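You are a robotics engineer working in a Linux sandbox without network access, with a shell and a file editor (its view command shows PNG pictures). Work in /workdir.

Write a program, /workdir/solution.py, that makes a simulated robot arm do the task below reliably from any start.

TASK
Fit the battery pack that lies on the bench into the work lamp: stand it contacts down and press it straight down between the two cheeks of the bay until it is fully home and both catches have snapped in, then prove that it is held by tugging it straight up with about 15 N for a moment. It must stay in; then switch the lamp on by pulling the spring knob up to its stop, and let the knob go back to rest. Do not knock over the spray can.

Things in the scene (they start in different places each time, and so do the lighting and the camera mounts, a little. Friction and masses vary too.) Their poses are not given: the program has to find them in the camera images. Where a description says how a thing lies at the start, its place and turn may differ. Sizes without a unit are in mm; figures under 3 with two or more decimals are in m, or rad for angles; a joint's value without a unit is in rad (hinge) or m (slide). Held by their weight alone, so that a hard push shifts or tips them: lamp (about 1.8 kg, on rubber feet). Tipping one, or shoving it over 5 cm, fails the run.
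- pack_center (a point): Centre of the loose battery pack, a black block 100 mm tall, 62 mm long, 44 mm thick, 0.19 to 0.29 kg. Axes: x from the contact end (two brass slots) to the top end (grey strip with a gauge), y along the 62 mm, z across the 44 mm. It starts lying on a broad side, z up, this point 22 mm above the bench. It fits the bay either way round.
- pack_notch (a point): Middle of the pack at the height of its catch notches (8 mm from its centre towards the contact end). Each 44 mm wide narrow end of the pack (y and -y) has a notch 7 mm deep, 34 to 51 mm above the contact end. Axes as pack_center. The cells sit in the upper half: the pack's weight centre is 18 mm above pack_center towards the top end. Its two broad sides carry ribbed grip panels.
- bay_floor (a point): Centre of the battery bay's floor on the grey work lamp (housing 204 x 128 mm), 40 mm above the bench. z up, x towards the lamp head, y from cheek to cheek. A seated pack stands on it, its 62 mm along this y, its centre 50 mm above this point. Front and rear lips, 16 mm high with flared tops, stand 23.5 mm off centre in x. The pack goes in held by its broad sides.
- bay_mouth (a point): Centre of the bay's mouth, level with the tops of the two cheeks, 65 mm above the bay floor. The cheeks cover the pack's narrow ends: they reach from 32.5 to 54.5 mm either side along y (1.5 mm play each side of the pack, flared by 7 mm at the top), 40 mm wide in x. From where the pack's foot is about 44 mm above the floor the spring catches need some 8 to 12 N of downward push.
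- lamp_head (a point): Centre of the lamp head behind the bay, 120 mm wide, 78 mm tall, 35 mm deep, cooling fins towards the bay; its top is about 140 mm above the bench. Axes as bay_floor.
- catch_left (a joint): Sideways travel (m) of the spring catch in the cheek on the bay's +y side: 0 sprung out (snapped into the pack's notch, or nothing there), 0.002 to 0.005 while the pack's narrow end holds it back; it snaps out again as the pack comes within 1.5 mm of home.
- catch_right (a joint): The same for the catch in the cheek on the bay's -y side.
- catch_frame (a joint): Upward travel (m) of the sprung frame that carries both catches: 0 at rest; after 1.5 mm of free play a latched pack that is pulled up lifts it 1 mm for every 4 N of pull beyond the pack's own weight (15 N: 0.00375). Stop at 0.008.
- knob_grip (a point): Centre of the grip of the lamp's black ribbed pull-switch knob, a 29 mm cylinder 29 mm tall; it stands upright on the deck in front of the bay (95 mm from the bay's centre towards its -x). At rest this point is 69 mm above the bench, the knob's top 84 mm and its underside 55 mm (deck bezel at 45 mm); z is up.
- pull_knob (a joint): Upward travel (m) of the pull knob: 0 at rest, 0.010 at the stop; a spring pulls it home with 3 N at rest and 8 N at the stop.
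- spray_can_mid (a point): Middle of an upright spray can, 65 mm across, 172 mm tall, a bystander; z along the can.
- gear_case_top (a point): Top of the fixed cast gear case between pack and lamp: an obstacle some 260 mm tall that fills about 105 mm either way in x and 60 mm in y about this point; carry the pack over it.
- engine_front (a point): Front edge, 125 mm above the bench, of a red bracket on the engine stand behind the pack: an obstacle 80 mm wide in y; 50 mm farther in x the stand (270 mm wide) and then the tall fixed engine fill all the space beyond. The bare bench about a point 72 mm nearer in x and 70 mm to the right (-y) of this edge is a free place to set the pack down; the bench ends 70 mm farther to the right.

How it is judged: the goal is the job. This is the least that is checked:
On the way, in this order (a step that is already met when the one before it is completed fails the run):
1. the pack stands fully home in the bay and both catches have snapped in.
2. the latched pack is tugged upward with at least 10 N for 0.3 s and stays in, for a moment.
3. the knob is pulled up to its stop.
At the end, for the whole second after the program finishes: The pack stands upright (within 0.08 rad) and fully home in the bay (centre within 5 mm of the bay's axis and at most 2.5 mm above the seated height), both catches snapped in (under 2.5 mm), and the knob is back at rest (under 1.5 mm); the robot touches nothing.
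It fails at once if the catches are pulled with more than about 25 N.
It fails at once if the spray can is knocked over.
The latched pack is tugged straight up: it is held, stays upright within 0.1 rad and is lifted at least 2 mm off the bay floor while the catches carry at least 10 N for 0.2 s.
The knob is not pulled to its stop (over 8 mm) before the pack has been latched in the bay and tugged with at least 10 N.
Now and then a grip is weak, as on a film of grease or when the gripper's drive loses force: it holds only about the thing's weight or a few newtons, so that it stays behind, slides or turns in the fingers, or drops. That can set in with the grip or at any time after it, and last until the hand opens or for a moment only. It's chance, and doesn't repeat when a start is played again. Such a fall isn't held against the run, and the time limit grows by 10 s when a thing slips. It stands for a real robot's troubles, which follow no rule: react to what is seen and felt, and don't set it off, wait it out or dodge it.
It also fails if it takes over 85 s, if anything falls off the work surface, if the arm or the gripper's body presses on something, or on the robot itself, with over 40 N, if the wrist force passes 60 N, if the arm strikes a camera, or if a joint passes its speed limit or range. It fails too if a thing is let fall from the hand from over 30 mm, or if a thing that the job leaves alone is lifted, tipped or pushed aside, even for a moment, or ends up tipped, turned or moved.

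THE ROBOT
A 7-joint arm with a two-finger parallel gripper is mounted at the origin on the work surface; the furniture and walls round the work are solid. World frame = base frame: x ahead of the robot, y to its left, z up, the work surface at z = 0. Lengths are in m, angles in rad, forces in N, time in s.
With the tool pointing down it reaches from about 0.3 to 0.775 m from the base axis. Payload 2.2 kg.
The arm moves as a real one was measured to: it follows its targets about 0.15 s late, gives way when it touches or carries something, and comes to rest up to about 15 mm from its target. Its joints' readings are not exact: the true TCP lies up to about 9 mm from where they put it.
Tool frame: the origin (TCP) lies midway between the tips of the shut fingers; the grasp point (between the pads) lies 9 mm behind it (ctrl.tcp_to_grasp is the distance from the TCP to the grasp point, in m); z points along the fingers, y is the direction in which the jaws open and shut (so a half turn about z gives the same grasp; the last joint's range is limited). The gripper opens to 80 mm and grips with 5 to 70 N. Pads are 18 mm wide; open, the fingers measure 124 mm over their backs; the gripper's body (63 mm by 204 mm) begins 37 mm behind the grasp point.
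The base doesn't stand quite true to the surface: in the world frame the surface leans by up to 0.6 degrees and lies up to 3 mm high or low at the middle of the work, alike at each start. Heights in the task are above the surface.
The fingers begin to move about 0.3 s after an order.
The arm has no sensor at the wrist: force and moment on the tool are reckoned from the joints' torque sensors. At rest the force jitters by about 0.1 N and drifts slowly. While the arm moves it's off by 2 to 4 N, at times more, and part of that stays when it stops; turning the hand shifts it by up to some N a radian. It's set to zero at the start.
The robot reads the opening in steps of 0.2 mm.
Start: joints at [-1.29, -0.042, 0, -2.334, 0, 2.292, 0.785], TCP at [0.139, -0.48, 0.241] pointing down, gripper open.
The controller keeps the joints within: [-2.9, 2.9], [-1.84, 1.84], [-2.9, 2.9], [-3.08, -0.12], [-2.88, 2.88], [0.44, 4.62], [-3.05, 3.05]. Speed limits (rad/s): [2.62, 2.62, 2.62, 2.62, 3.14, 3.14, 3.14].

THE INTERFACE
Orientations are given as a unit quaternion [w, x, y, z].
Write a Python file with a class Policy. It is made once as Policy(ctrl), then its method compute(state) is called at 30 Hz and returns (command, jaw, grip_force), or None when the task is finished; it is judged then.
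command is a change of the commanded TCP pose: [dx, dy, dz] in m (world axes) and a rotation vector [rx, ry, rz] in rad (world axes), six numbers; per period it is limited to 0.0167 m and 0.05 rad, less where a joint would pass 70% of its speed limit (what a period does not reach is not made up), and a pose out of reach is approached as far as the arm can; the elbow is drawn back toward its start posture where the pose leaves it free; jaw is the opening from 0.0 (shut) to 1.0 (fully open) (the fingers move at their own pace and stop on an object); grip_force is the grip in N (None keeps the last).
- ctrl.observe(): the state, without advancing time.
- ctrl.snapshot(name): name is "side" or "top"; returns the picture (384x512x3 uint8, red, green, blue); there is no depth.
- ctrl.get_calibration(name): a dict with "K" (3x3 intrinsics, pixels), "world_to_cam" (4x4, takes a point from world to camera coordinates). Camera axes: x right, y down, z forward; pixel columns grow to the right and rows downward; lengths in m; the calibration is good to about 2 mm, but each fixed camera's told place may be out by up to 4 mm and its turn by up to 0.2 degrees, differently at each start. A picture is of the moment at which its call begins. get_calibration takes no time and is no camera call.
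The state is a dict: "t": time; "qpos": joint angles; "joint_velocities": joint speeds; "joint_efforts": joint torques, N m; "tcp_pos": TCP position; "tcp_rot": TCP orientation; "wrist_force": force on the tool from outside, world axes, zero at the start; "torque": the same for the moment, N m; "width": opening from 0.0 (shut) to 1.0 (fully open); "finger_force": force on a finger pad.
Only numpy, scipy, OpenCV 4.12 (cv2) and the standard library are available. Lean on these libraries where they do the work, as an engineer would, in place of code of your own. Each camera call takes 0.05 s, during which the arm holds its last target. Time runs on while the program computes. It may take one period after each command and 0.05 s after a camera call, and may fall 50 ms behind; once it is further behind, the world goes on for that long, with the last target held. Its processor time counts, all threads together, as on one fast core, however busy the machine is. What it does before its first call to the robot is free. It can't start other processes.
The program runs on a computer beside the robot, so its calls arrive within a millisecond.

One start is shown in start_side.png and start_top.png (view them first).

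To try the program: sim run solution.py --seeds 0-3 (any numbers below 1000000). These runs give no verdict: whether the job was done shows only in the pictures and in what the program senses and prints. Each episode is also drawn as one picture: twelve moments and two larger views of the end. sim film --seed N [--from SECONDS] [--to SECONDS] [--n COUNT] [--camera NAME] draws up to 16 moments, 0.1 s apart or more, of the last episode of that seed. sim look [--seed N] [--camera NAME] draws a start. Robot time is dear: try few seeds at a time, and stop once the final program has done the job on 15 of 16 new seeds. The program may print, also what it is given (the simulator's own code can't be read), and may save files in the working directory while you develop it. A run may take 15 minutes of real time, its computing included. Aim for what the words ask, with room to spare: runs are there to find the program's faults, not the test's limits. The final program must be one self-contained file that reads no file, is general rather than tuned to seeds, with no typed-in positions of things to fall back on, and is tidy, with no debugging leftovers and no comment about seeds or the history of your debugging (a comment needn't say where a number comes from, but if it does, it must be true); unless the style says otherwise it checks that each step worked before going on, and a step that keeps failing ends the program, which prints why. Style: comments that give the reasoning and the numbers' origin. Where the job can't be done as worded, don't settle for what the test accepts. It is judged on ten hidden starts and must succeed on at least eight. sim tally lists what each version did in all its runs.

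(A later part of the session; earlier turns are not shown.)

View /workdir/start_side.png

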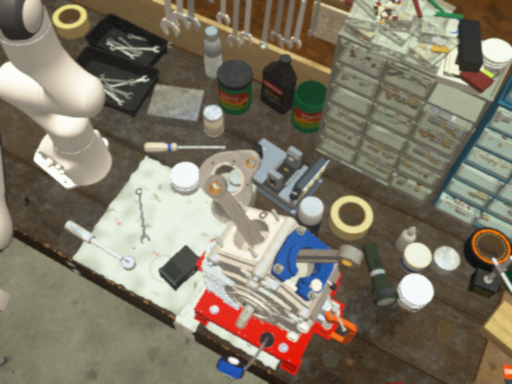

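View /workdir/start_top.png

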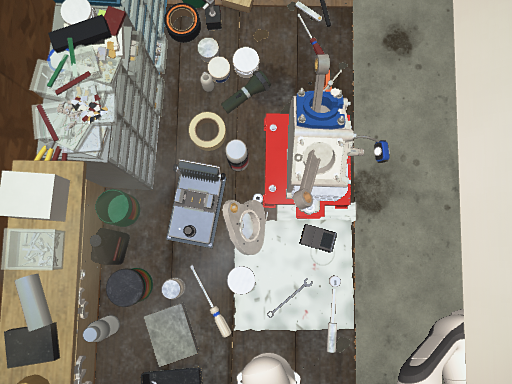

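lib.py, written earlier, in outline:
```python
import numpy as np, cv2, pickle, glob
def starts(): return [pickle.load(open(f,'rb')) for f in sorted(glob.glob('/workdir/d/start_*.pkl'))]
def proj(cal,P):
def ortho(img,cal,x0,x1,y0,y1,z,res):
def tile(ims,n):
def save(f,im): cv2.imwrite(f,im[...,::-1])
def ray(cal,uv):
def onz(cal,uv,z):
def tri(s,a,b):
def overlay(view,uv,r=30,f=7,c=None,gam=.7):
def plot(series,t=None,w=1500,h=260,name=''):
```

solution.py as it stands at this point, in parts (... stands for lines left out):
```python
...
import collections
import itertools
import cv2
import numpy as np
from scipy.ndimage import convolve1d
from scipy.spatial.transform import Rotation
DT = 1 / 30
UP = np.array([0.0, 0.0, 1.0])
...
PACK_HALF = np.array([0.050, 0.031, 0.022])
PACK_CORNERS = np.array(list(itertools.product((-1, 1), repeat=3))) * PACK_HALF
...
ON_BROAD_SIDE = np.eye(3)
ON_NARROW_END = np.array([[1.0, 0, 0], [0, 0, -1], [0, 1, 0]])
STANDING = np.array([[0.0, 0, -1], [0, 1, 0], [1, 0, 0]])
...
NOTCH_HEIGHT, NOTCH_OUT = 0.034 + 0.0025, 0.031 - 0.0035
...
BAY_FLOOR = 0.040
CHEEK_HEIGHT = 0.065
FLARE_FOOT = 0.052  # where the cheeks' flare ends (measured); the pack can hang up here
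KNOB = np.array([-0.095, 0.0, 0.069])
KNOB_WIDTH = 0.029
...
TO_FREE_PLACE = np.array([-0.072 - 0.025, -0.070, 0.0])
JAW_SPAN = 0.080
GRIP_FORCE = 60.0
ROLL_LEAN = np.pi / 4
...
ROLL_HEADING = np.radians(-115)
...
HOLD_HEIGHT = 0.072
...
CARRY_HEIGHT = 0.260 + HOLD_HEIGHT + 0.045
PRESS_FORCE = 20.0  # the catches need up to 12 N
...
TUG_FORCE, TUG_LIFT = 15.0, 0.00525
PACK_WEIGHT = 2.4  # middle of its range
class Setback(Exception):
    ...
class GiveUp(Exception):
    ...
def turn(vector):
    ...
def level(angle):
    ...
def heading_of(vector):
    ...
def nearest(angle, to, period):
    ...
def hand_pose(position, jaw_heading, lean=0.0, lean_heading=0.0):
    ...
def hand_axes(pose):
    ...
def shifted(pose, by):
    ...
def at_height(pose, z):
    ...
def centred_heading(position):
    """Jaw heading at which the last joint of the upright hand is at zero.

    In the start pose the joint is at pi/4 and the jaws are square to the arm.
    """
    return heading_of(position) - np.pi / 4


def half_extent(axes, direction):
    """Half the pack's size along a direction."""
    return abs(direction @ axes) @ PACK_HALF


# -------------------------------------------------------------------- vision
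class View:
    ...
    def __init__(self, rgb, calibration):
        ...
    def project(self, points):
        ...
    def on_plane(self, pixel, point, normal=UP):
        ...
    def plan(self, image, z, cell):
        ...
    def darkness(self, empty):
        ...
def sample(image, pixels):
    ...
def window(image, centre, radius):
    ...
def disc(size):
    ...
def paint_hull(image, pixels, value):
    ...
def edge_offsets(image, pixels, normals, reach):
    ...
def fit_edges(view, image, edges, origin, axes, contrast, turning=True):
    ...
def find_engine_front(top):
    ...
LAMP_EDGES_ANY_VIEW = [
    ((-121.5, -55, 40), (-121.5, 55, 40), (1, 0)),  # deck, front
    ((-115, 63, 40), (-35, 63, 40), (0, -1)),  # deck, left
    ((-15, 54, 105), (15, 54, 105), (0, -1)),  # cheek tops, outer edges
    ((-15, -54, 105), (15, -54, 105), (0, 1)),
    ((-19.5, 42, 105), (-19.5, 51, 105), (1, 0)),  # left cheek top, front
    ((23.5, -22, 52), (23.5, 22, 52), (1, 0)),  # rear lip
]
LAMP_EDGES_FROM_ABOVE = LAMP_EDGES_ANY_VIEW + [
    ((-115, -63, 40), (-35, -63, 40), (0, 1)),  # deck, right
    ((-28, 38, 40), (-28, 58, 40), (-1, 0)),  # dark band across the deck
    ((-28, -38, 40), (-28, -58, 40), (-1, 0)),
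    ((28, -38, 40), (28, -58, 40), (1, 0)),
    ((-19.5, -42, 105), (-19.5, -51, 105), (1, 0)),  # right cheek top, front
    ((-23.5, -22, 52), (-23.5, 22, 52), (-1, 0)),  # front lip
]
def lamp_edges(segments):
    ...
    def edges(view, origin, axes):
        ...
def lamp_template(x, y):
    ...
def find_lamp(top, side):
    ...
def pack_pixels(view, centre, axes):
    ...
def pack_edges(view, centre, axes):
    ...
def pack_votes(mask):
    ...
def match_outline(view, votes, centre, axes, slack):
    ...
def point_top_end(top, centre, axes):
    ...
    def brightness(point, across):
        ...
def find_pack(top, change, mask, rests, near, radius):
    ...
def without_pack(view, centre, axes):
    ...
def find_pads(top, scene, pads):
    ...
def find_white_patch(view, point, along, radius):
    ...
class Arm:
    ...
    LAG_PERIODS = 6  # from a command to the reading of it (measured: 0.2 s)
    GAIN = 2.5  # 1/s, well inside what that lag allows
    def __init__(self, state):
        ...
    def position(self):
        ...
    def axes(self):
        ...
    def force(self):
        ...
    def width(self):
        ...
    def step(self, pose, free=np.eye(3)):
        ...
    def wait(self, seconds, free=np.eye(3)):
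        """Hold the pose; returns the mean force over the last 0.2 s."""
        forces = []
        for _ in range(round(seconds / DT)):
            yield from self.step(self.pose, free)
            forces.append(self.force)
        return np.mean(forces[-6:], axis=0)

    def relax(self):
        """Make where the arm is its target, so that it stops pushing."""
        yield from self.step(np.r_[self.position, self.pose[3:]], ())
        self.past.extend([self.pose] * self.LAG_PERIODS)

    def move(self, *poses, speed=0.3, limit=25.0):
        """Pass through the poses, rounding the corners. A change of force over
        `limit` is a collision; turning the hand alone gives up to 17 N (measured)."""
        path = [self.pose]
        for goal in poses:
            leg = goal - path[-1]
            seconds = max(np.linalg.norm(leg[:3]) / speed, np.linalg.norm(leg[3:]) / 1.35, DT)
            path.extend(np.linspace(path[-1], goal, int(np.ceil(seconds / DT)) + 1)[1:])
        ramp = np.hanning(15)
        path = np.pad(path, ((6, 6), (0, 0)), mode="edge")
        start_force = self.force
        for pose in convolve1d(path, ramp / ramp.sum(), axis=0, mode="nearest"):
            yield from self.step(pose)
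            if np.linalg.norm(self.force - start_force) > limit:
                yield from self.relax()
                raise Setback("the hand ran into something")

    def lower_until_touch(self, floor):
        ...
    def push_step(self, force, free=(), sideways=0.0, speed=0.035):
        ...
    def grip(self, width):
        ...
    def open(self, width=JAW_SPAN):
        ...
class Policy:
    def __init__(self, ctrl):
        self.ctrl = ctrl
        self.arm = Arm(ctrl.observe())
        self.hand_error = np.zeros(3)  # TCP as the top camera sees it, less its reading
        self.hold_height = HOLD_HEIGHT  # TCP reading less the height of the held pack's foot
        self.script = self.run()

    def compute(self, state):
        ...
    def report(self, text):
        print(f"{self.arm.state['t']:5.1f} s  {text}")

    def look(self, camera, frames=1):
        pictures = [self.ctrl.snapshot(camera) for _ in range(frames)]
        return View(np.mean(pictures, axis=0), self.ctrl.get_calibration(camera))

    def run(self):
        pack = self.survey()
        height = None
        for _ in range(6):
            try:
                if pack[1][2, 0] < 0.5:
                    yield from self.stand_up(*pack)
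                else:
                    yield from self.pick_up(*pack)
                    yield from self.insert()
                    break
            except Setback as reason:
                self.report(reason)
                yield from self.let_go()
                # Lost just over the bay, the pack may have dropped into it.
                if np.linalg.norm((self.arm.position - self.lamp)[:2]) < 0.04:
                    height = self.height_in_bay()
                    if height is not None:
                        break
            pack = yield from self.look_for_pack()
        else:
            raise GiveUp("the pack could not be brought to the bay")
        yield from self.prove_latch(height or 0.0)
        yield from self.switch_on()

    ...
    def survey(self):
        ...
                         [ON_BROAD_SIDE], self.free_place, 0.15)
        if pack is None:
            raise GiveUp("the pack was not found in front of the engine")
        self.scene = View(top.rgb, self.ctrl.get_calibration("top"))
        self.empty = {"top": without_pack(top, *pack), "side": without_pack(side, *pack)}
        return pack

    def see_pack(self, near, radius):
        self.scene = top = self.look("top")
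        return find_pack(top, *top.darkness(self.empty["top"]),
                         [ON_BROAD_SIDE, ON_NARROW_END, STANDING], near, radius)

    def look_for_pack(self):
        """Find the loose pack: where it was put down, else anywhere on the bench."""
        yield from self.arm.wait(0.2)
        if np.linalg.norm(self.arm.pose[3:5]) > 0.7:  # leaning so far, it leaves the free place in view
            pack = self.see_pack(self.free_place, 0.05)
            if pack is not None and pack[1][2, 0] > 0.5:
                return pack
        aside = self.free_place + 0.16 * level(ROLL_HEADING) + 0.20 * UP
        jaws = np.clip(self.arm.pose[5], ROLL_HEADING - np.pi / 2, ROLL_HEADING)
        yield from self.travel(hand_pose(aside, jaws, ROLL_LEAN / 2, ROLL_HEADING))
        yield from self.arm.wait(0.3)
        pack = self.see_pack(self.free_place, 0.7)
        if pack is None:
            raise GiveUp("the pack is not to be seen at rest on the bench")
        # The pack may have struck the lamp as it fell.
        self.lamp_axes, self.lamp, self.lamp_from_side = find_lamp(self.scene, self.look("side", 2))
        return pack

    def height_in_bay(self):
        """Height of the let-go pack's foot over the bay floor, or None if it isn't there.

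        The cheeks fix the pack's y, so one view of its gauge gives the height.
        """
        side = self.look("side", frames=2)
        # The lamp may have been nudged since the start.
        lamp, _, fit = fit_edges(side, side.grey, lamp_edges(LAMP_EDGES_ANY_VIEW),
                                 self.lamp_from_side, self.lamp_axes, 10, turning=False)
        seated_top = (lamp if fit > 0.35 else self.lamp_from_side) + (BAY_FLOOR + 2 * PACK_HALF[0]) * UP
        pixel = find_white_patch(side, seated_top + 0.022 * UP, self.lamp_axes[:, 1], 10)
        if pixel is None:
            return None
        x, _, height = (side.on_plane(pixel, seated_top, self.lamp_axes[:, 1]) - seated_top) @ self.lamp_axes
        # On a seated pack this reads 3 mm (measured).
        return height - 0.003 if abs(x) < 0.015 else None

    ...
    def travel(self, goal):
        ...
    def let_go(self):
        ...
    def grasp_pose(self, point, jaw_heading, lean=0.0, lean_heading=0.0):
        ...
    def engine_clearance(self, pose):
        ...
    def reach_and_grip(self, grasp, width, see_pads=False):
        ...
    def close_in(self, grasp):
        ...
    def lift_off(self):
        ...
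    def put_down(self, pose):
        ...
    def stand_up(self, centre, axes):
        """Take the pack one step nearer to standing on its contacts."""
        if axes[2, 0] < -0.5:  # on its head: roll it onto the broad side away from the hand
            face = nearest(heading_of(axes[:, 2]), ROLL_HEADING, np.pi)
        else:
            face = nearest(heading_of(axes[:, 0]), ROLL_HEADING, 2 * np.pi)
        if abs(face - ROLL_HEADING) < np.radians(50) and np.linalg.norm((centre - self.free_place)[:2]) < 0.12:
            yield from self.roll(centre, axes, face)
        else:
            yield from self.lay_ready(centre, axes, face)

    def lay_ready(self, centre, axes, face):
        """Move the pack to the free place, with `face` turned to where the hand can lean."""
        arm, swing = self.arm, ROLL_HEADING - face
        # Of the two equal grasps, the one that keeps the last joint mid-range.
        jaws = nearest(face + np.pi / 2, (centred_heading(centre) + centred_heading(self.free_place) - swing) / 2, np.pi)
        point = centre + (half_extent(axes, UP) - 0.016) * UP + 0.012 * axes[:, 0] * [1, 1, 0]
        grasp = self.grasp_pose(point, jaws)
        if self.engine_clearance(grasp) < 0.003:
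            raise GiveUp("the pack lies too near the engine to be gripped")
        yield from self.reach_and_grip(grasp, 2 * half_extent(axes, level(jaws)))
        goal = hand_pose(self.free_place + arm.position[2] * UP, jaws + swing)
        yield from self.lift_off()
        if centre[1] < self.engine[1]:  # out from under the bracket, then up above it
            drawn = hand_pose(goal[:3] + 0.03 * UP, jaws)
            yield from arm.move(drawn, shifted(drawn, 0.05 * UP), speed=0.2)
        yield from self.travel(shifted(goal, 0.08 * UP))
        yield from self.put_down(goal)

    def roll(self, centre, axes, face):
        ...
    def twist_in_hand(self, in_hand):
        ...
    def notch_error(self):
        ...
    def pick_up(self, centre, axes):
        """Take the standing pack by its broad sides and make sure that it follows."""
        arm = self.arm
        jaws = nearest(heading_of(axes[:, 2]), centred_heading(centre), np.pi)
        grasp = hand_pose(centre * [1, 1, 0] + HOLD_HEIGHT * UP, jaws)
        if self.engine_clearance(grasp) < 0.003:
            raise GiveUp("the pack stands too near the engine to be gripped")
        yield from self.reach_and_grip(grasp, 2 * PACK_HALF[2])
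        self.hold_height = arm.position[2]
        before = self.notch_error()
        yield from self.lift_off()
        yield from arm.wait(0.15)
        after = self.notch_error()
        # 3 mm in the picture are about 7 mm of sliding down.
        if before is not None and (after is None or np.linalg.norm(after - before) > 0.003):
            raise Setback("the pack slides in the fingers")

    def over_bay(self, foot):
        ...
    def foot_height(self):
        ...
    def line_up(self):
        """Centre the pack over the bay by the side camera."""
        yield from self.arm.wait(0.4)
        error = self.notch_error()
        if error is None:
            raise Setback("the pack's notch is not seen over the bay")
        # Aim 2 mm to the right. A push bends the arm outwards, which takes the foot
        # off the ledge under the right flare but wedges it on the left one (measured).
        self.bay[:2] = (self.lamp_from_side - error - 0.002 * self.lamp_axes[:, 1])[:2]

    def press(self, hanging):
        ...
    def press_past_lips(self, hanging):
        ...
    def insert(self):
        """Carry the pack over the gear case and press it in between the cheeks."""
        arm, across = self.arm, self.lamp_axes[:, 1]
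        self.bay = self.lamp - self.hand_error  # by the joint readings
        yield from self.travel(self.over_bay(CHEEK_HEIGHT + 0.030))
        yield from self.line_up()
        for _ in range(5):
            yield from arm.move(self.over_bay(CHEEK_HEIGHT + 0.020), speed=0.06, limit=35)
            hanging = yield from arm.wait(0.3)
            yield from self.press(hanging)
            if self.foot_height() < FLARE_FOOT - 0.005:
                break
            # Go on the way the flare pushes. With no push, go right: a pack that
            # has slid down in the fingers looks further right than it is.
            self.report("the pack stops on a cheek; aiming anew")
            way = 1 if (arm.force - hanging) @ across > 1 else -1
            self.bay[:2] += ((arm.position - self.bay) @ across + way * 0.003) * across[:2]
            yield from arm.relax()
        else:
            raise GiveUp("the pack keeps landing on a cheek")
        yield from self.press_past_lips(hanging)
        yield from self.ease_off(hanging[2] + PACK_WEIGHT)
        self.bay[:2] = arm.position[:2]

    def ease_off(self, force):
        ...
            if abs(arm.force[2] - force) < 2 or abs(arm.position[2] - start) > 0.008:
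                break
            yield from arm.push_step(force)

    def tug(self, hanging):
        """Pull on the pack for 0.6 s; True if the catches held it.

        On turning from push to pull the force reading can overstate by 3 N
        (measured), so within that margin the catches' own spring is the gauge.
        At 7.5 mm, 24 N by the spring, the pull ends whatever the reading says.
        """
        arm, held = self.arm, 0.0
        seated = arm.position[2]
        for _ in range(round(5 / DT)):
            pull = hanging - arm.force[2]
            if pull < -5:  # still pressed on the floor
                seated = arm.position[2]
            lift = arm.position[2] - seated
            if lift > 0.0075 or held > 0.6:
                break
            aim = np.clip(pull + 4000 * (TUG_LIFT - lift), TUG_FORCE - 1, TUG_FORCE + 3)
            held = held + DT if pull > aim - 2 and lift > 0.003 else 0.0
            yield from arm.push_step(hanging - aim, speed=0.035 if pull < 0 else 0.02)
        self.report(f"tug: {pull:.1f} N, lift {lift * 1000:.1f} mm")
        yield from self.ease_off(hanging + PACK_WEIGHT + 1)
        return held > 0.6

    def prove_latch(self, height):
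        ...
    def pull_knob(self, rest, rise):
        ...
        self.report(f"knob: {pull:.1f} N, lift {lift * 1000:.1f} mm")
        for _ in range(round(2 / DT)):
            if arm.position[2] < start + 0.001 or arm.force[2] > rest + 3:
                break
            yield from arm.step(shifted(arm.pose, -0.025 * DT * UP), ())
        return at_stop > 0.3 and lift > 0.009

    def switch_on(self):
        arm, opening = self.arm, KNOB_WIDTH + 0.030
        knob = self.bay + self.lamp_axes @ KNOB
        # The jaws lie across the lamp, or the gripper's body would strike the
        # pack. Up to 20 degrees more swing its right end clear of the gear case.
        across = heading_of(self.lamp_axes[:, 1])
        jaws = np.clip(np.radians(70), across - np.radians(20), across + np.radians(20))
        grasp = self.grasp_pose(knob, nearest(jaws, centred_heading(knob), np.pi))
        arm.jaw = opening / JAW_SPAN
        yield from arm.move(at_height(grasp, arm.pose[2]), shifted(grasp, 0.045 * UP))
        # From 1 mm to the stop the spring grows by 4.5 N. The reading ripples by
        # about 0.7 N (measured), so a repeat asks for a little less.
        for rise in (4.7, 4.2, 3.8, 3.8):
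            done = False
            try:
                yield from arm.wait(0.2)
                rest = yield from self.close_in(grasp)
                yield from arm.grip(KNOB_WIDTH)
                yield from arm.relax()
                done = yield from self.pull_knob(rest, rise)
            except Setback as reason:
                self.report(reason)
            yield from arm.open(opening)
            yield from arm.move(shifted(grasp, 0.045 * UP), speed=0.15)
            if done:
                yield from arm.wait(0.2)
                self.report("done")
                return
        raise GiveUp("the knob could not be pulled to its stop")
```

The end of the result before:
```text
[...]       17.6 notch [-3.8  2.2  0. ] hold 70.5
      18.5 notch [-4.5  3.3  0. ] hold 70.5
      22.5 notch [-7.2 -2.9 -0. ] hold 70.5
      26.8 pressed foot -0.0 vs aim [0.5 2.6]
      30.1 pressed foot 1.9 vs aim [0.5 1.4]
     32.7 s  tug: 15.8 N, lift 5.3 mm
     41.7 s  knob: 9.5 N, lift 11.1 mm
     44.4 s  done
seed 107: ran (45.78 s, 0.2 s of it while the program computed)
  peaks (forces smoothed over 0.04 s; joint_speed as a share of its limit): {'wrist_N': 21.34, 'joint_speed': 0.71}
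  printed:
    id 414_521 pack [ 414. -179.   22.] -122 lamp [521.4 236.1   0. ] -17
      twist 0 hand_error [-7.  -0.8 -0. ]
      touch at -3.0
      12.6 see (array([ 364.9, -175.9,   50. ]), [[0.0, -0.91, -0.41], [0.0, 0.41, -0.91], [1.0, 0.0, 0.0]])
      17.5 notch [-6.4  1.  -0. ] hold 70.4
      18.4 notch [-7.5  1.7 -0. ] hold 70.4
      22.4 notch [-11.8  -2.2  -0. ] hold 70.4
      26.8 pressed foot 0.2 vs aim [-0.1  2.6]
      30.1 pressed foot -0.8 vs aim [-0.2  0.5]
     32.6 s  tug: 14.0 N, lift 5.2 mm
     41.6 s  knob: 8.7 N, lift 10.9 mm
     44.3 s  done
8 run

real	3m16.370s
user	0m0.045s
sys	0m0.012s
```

```bash
cd /workdir; cat > audit.py <<'E'
import sys,os;from lib import *;from solution import *
np.set_printoptions(precision=1,suppress=True,linewidth=220)
def can(top):
    m,P=top.plan(top.grey,.172,.002);k=np.zeros((45,45),np.float32);cv2.circle(k,(22,22),21,-.6,-1);cv2.circle(k,(22,22),13,1,-1);cv2.circle(k,(22,22),15,0,2)
    r=cv2.filter2D(m,-1,k);r[(P[...,0]<.55)|(P[...,0]>.72)|(P[...,1]<.06)|(P[...,1]>.2)]=-1e9;return P[np.unravel_index(r.argmax(),r.shape)]
def gap(top,A,L):
    c=(can(top)-L)@A;return c[:2]*1e3,round((np.hypot(max(abs(c[0])-.102,0),max(abs(c[1])-.0315,0))-.0325)*1e3)
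if len(sys.argv)<2:
  for s in starts():
    top,side=[View(s[n][0],s[n+'_cal']) for n in ('top','side')];A,L,_=find_lamp(top,side);print(*gap(top,A,L),end=' | ')
  print()
O=[]
for f in sorted(glob.glob('d/run_*'),key=os.path.getmtime)[-8:]:
    log,pics,notes=pickle.load(open(f,'rb'));V=lambda o:View(o['rgb'],o['cal'])
    t0,s0,t1,s1=V(pics[0]),V(pics[1]),V(pics[-2]),V(pics[-1]);A,L,LS=find_lamp(t0,s0)
    P=Policy.__new__(Policy);P.lamp_axes,P.lamp_from_side=A,LS;P.look=lambda *a,**k:s1
    l,_,q=fit_edges(s1,s1.grey,lamp_edges(LAMP_EDGES_ANY_VIEW),LS,A,10,turning=False);h=P.height_in_bay()
    F=np.array([x['wrist_force'] for x in log]);t=np.array([x['t'] for x in log]);p=np.array([x['tcp_pos'] for x in log]);d=np.linalg.norm(F[4:]-F[:-4],axis=1)
    held=np.array([x['held'] or 0 for x in log])[4:];inbay=(p[4:,1]>.15)&(p[4:,2]<.175)&(held>0)
    sp=[(round(t[i+4],1),round(d[i])) for i in range(len(d)) if d[i]>5.5 and not inbay[i] and d[i]==d[max(0,i-10):i+10].max()]
    Q=np.array([x['qpos'] for x in log]);lo=np.array([-2.9,-1.84,-2.9,-3.08,-2.88,.44,-3.05]);hi=np.array([2.9,1.84,2.9,-.12,2.88,4.62,3.05])
    print(f[6:13],'can',*gap(t0,A,L),'canmoved',np.linalg.norm(can(t0)-can(t1)).round(3)*1e3,'lamp',((l-LS)@A*1e3)[:2],'h',h and round(h*1e3,1),'qmargin %.2f'%min((Q-lo).min(),(hi-Q).min()),'spikes',[(float(a),b) for a,b in sp])
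    O.append(np.hstack([np.clip(t1.rgb[100:360,140:370],0,255),np.clip(3*abs(t1.rgb-t0.rgb)[100:360,140:370],0,255)]).astype(np.uint8))
save('/tmp/a.png',tile(O,4))
E
python3 audit.py
```

View /tmp/a.png

```text
[151.  -97.2] 49 | [ 138.2 -116.9] 60 | [174.7 -99.8] 67 | [ 195.9 -101. ] 84 | [118.5 -94. ] 32 | [155.9 -60.7] 29 | [171.  -80.3] 52 | [129.7 -71.6] 16 | [ 157.9 -129. ] 80 | [ 218.4 -112.5] 109 | [ 153.2 -144.8] 92 | [  81.1 -141.5] 78 | [ 152.7 -122.7] 72 | [ 103.  -110.3] 46 | [ 109.7 -111.3] 48 | [ 234.4 -100.2] 117 | [ 107.1 -140.7] 77 | [188.  -75.6] 64 | [166.3 -45.1] 33 | [ 145.2 -104.4] 52 | 
401_536 can [ 140.1 -119.8] 64 canmoved 0.0 lamp [0.7 0.4] h 1.3 qmargin 0.32 spikes [(11.3, 15), (28.4, 6), (40.1, 10), (43.7, 12)]
438_521 can [ 112.6 -129.1] 66 canmoved 0.0 lamp [1.7 0.8] h -1.1 qmargin 0.31 spikes [(11.2, 15), (39.7, 9), (42.9, 12)]
411_530 can [164.  -88.5] 52 canmoved 0.0 lamp [0.4 0.2] h -0.5 qmargin 0.33 spikes [(11.3, 12), (29.6, 8), (40.5, 6), (43.9, 10)]
423_523 can [192.3 -89.1] 75 canmoved 0.0 lamp [ 1.3 -0. ] h -0.9 qmargin 0.33 spikes [(20.0, 17), (37.9, 19), (51.5, 11)]
439_466 can [173.9 -74.5] 51 canmoved 0.0 lamp [0.9 0.4] h 3.9 qmargin 0.31 spikes [(11.3, 15), (39.8, 7), (43.1, 15)]
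396_482 can [167.6 -78.6] 48 canmoved 0.0 lamp [ 0.7 -0.2] h 2.9 qmargin 0.32 spikes [(11.0, 19), (39.6, 9), (42.9, 14)]
414_521 can [127.9 -92.2] 33 canmoved 0.0 lamp [0.9 0.4] h 3.4 qmargin 0.31 spikes [(11.2, 18), (39.6, 9), (42.8, 12)]
410_470 can [162.4 -43.3] 29 canmoved 0.0 lamp [0.9 0.1] h 1.8 qmargin 0.32 spikes [(11.2, 18), (29.1, 19), (39.4, 13), (42.9, 13)]
```

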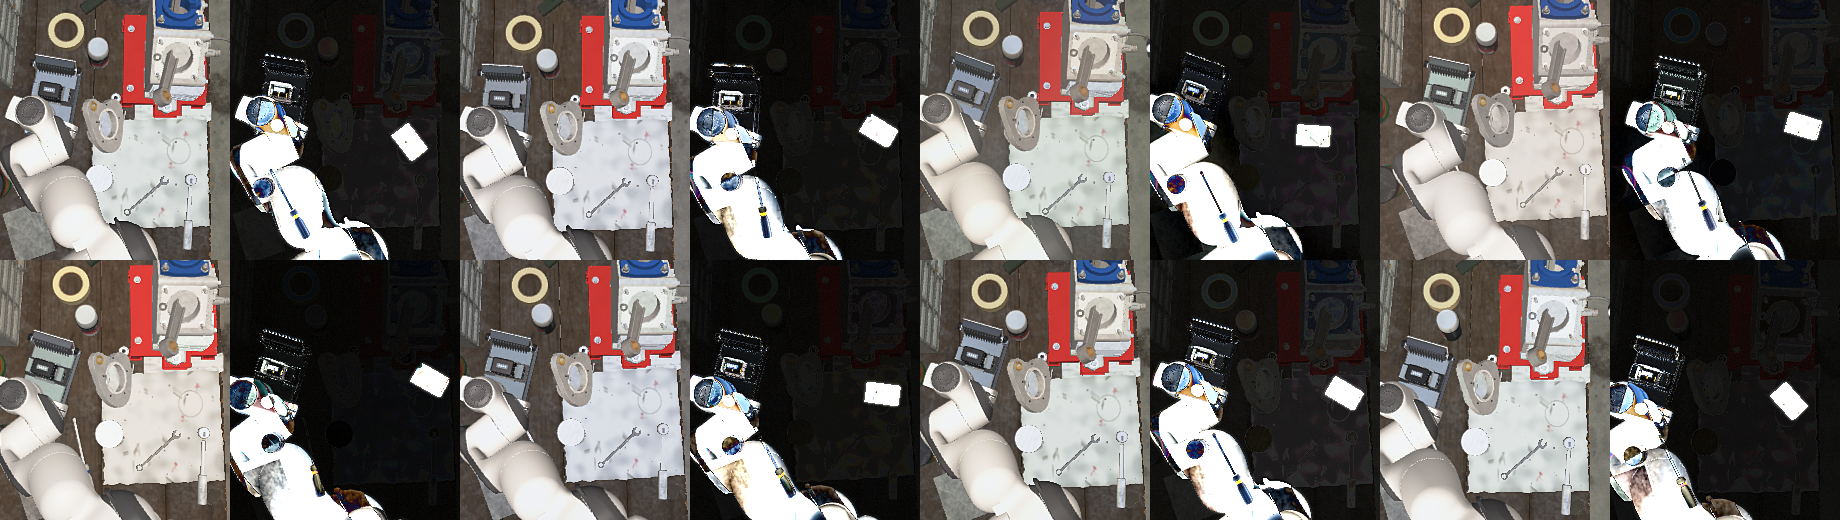

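```bash
cd /workdir; python3 - <<'E'
from lib import *;import os
for f in sorted(glob.glob('d/run_*'),key=os.path.getmtime)[-8:]:
    log=pickle.load(open(f,'rb'))[0];F=np.array([x['wrist_force'] for x in log]);p=np.array([x['tcp_pos'] for x in log])
    k=[i for i in range(15,len(F)) if p[i-15:i+1,2].min()>(.1 if p[i,1]<0 else .18)];print(round(max(np.linalg.norm(F[i]-F[i-15]) for i in k),1),end=' ')
E
cat > e8.py <<'E'
exec(open('ed.py').read())
between("    def move(self","        path = [self.pose]",'''    def move(self, *poses, speed=0.3, limit=22.0):
        """Pass through the poses, rounding the corners.

        A change of force over `limit` within half a second is a collision. In
        free motion the reading changes by up to about 10 N in that time (measured).
        """
''')
rep("        start_force = self.force\n","        forces = collections.deque([self.force], 15)\n")
rep("            if np.linalg.norm(self.force - start_force) > limit:\n","            forces.append(self.force)\n            if np.linalg.norm(forces[-1] - forces[0]) > limit:\n")
rep("Up to 20 degrees more swing","Up to 25 degrees more swing")
rep("np.clip(np.radians(70), across - np.radians(20), across + np.radians(20))","np.clip(np.radians(65), across - np.radians(25), across + np.radians(25))")
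between("        # Aim 2 mm to the right.","        self.bay[:2] = (self","""        # Aim 2 mm to the right: under load the foot slides off the ledge below
        # the right flare, but hangs up on the left one (measured).
""")
between("        On turning from push to pull","        At 7.5 mm","""        Compared with the catches' spring the force reading is up to 3 N high
        (measured), so within that margin the spring's travel is the gauge.
""")
rep("about 7 mm of sliding","about 8 mm of sliding")
rep("        if np.linalg.norm(self.arm.pose[3:5]) > 0.7:  # leaning so far, it leaves the free place in view","        # At its full lean the hand leaves the free place in view.\n        if np.linalg.norm(self.arm.pose[3:5]) > 0.9 * ROLL_LEAN:")
rep("        seated_top = (lamp if fit > 0.35 else self.lamp_from_side) + (BAY","        lamp = lamp if fit > 0.35 else self.lamp_from_side\n        seated_top = lamp + (BAY")
rep('''        jaws = nearest(face + np.pi / 2, (centred_heading(centre) + centred_heading(self.free_place) - swing) / 2, np.pi)
''','''        middle = (centred_heading(centre) + centred_heading(self.free_place) - swing) / 2
        jaws = nearest(face + np.pi / 2, middle, np.pi)
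        # Pads just below the upper face, and near the weight centre.
''')
rep('''        if abs(face - ROLL_HEADING) < np.radians(50) and np.linalg.norm((centre - self.free_place)[:2]) < 0.12:
''','''        # The hand has room to lean only near the free place, and outwards.
        near = np.linalg.norm((centre - self.free_place)[:2]) < 0.12
        if near and abs(face - ROLL_HEADING) < np.radians(50):
''')
rep('''    def run(self):
''','''    def run(self):
        """The whole job. After any setback the pack is found anew and the step
        that suits how it now lies comes next."""
''')
rep("                if pack[1][2, 0] < 0.5:\n","                if not is_standing(pack[1]):\n")
rep("pack is not None and pack[1][2, 0] > 0.5:","pack is not None and is_standing(pack[1]):")
rep("def half_extent(",'''def is_standing(axes):
    return axes[2, 0] > 0.5


def half_extent(''')
rep('''    def switch_on(self):
''','''    def switch_on(self):
        """Grip the knob from above and pull it, again if the fingers slide."""
''')
rep('''    def see_pack(self, near, radius):
''','''    def see_pack(self, near, radius):
        """The pack on any of its faces, by what differs from the empty scene."""
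''')
rep("        self.script = self.run()","""        self.engine = self.free_place = None
        self.lamp = self.lamp_axes = self.lamp_from_side = None
        self.bay = None  # the lamp's origin by the joint readings
        self.scene = None  # latest top view with the hand away from the pack
        self.empty = {}  # both views without the pack
        self.script = self.run()""")
rep("self.bay = self.lamp - self.hand_error  # by the joint readings","self.bay = self.lamp - self.hand_error")
open('solution.py','w').write(s)
E
python3 e8.py; cat >> fault_tail.py <<'E'
_R=Policy
class Policy(_R):
    pin=True
    def fault(s,st,r):
        w=s.arm.held_width or 0
        if s.id=='400_505':
            if s.pin and abs(w-.062)<.002 and .045<s.arm.position[2]<.112 and s.arm.pose[5]<-3.3: s.was=True;return r[0],.06178/.08,5
            if getattr(s,'was',0) and not w: s.pin=False
            return r
        return super().fault(st,r)
E
sed -i 's/0.68 \* np/0.68 * np/' solution.py
(cat solution.py dbg_tail.py; echo "FAULTS={'430_472':'climb','412_520':'top','389_477':'descent'}"; cat fault_tail.py) > flt.py; time sim run flt.py --seeds 0-3 | grep -v notch
```

```text
6.4 5.7 6.9 5.8 5.6 6.4 6.7 6.1 seed 0: ran (73.87 s, 0.68 s of it while the program computed)
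  peaks (forces smoothed over 0.04 s; joint_speed as a share of its limit): {'wrist_N': 9.85, 'joint_speed': 0.71}
  printed:
    id 430_472 pack [ 430. -145.   22.] -116 lamp [472.4 279.1   0. ] -18
      twist 5 hand_error [-0.2  5.2 -0. ]
      touch at 0.4
      12.4 see (array([ 376. , -168.2,   50. ]), [[0.0, -0.9, -0.43], [0.0, 0.43, -0.9], [1.0, 0.0, 0.0]])
     18.3 s  the grip has gone weak
      touch at 5.9
      21.4 see (array([ 369.6, -169.7,   50. ]), [[0.0, -0.91, -0.42], [0.0, 0.42, -0.91], [1.0, 0.0, 0.0]])
      FAULT climb 27.9
     28.3 s  the fingers lost their hold
      31.6 see (array([ 397.2, -108.6,   31. ]), [[0.92, -0.0, 0.4], [-0.4, -0.0, 0.92], [-0.0, -1.0, 0.0]])
     38.6 s  the grip has gone weak
      touch at -17.6
      44.6 see (array([ 391.9, -112.9,   31. ]), [[0.92, -0.0, 0.39], [-0.39, -0.0, 0.92], [-0.0, -1.0, 0.0]])
      touch at 0.8
      59.7 see (array([ 370.9, -165.5,   31. ]), [[-0.42, -0.0, 0.91], [-0.91, -0.0, -0.42], [-0.0, -1.0, 0.0]])
      twist 5 hand_error [-0.3  1.9  0. ]
      touch at -3.3
      72.3 see (array([ 380.7, -159.2,   50. ]), [[0.0, -0.42, 0.91], [0.0, -0.91, -0.42], [1.0, 0.0, 0.0]])
    Stopped at 72.3 s: the pack could not be brought to the bay.
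seed 1: ran (26.72 s, 0.15 s of it while the program computed)
  peaks (forces smoothed over 0.04 s; joint_speed as a share of its limit): {'wrist_N': 10.21, 'joint_speed': 0.71}
  printed:
    id 412_520 pack [ 413. -130.   22.] -120 lamp [520.3 235.8   0. ] -1
      twist 5 hand_error [-6.1  7.1 -0. ]
      touch at -3.0
      12.5 see (array([ 366.9, -158.5,   50. ]), [[0.0, -0.91, -0.42], [0.0, 0.42, -0.91], [1.0, 0.0, 0.0]])
      FAULT top 20.1
     20.5 s  the fingers lost their hold
      25.2 see None
    Stopped at 25.2 s: the pack is not to be seen at rest on the bench.
seed 2: ran (47.71 s, 0.23 s of it while the program computed)
  peaks (forces smoothed over 0.04 s; joint_speed as a share of its limit): {'wrist_N': 20.68, 'joint_speed': 0.7}
  printed:
    id 400_505 pack [ 400. -151.   22.] -136 lamp [505.4 215.    0. ] -18
      twist 55 hand_error [-2.5  2.7 -0. ]
      9.5 s  the pack has turned 55 degrees in the fingers
      touch at 14.8
      14.7 see (array([ 366.8, -176.1,   50. ]), [[0.0, -0.87, -0.49], [0.0, 0.49, -0.87], [1.0, 0.0, 0.0]])
      28.3 pressed foot 0.2 vs aim [-0.3  1.9]
      31.6 pressed foot 0.2 vs aim [0.1 1. ]
     34.2 s  tug: 17.3 N, lift 5.2 mm
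     43.5 s  knob: 9.8 N, lift 12.2 mm
     46.3 s  done
seed 3: stopped at 31.67 s: the arm or the gripper's body pressed on something with over 40 N (gripper body/arm wrist3 on wall_shelf_c0) (31.67 s, 0.33 s of it while the program computed)
  peaks (forces smoothed over 0.04 s; joint_speed as a share of its limit): {'wrist_N': 44.24, 'joint_speed': 0.71}
  printed:
    id 389_477 pack [ 389. -179.   22.] -146 lamp [477.9 236.4   0. ] -8
      twist 5 hand_error [-4.8 -0.7  0. ]
      touch at -4.3
      12.8 see (array([ 371.4, -178.6,   50. ]), [[0.0, -0.91, -0.42], [0.0, 0.42, -0.91], [1.0, 0.0, 0.0]])
      FAULT descent 22.0
     22.4 s  the fingers lost their hold
      height in bay None
      27.9 see (array([379.6, 379.4,  22. ]), [[-0.25, 0.97, 0.0], [-0.97, -0.25, 0.0], [-0.0, -0.0, 1.0]])
seed 0 drawn, picture: /workdir/pics/film_52_0.png
seed 1 drawn, picture: /workdir/pics/film_52_1.png
seed 2 drawn, picture: /workdir/pics/film_52_2.png
seed 3 drawn, picture: /workdir/pics/film_52_3.png
4 run

real	2m29.179s
user	0m0.042s
sys	0m0.001s
```

View /workdir/pics/film_52_1.png

View /workdir/pics/film_52_3.png

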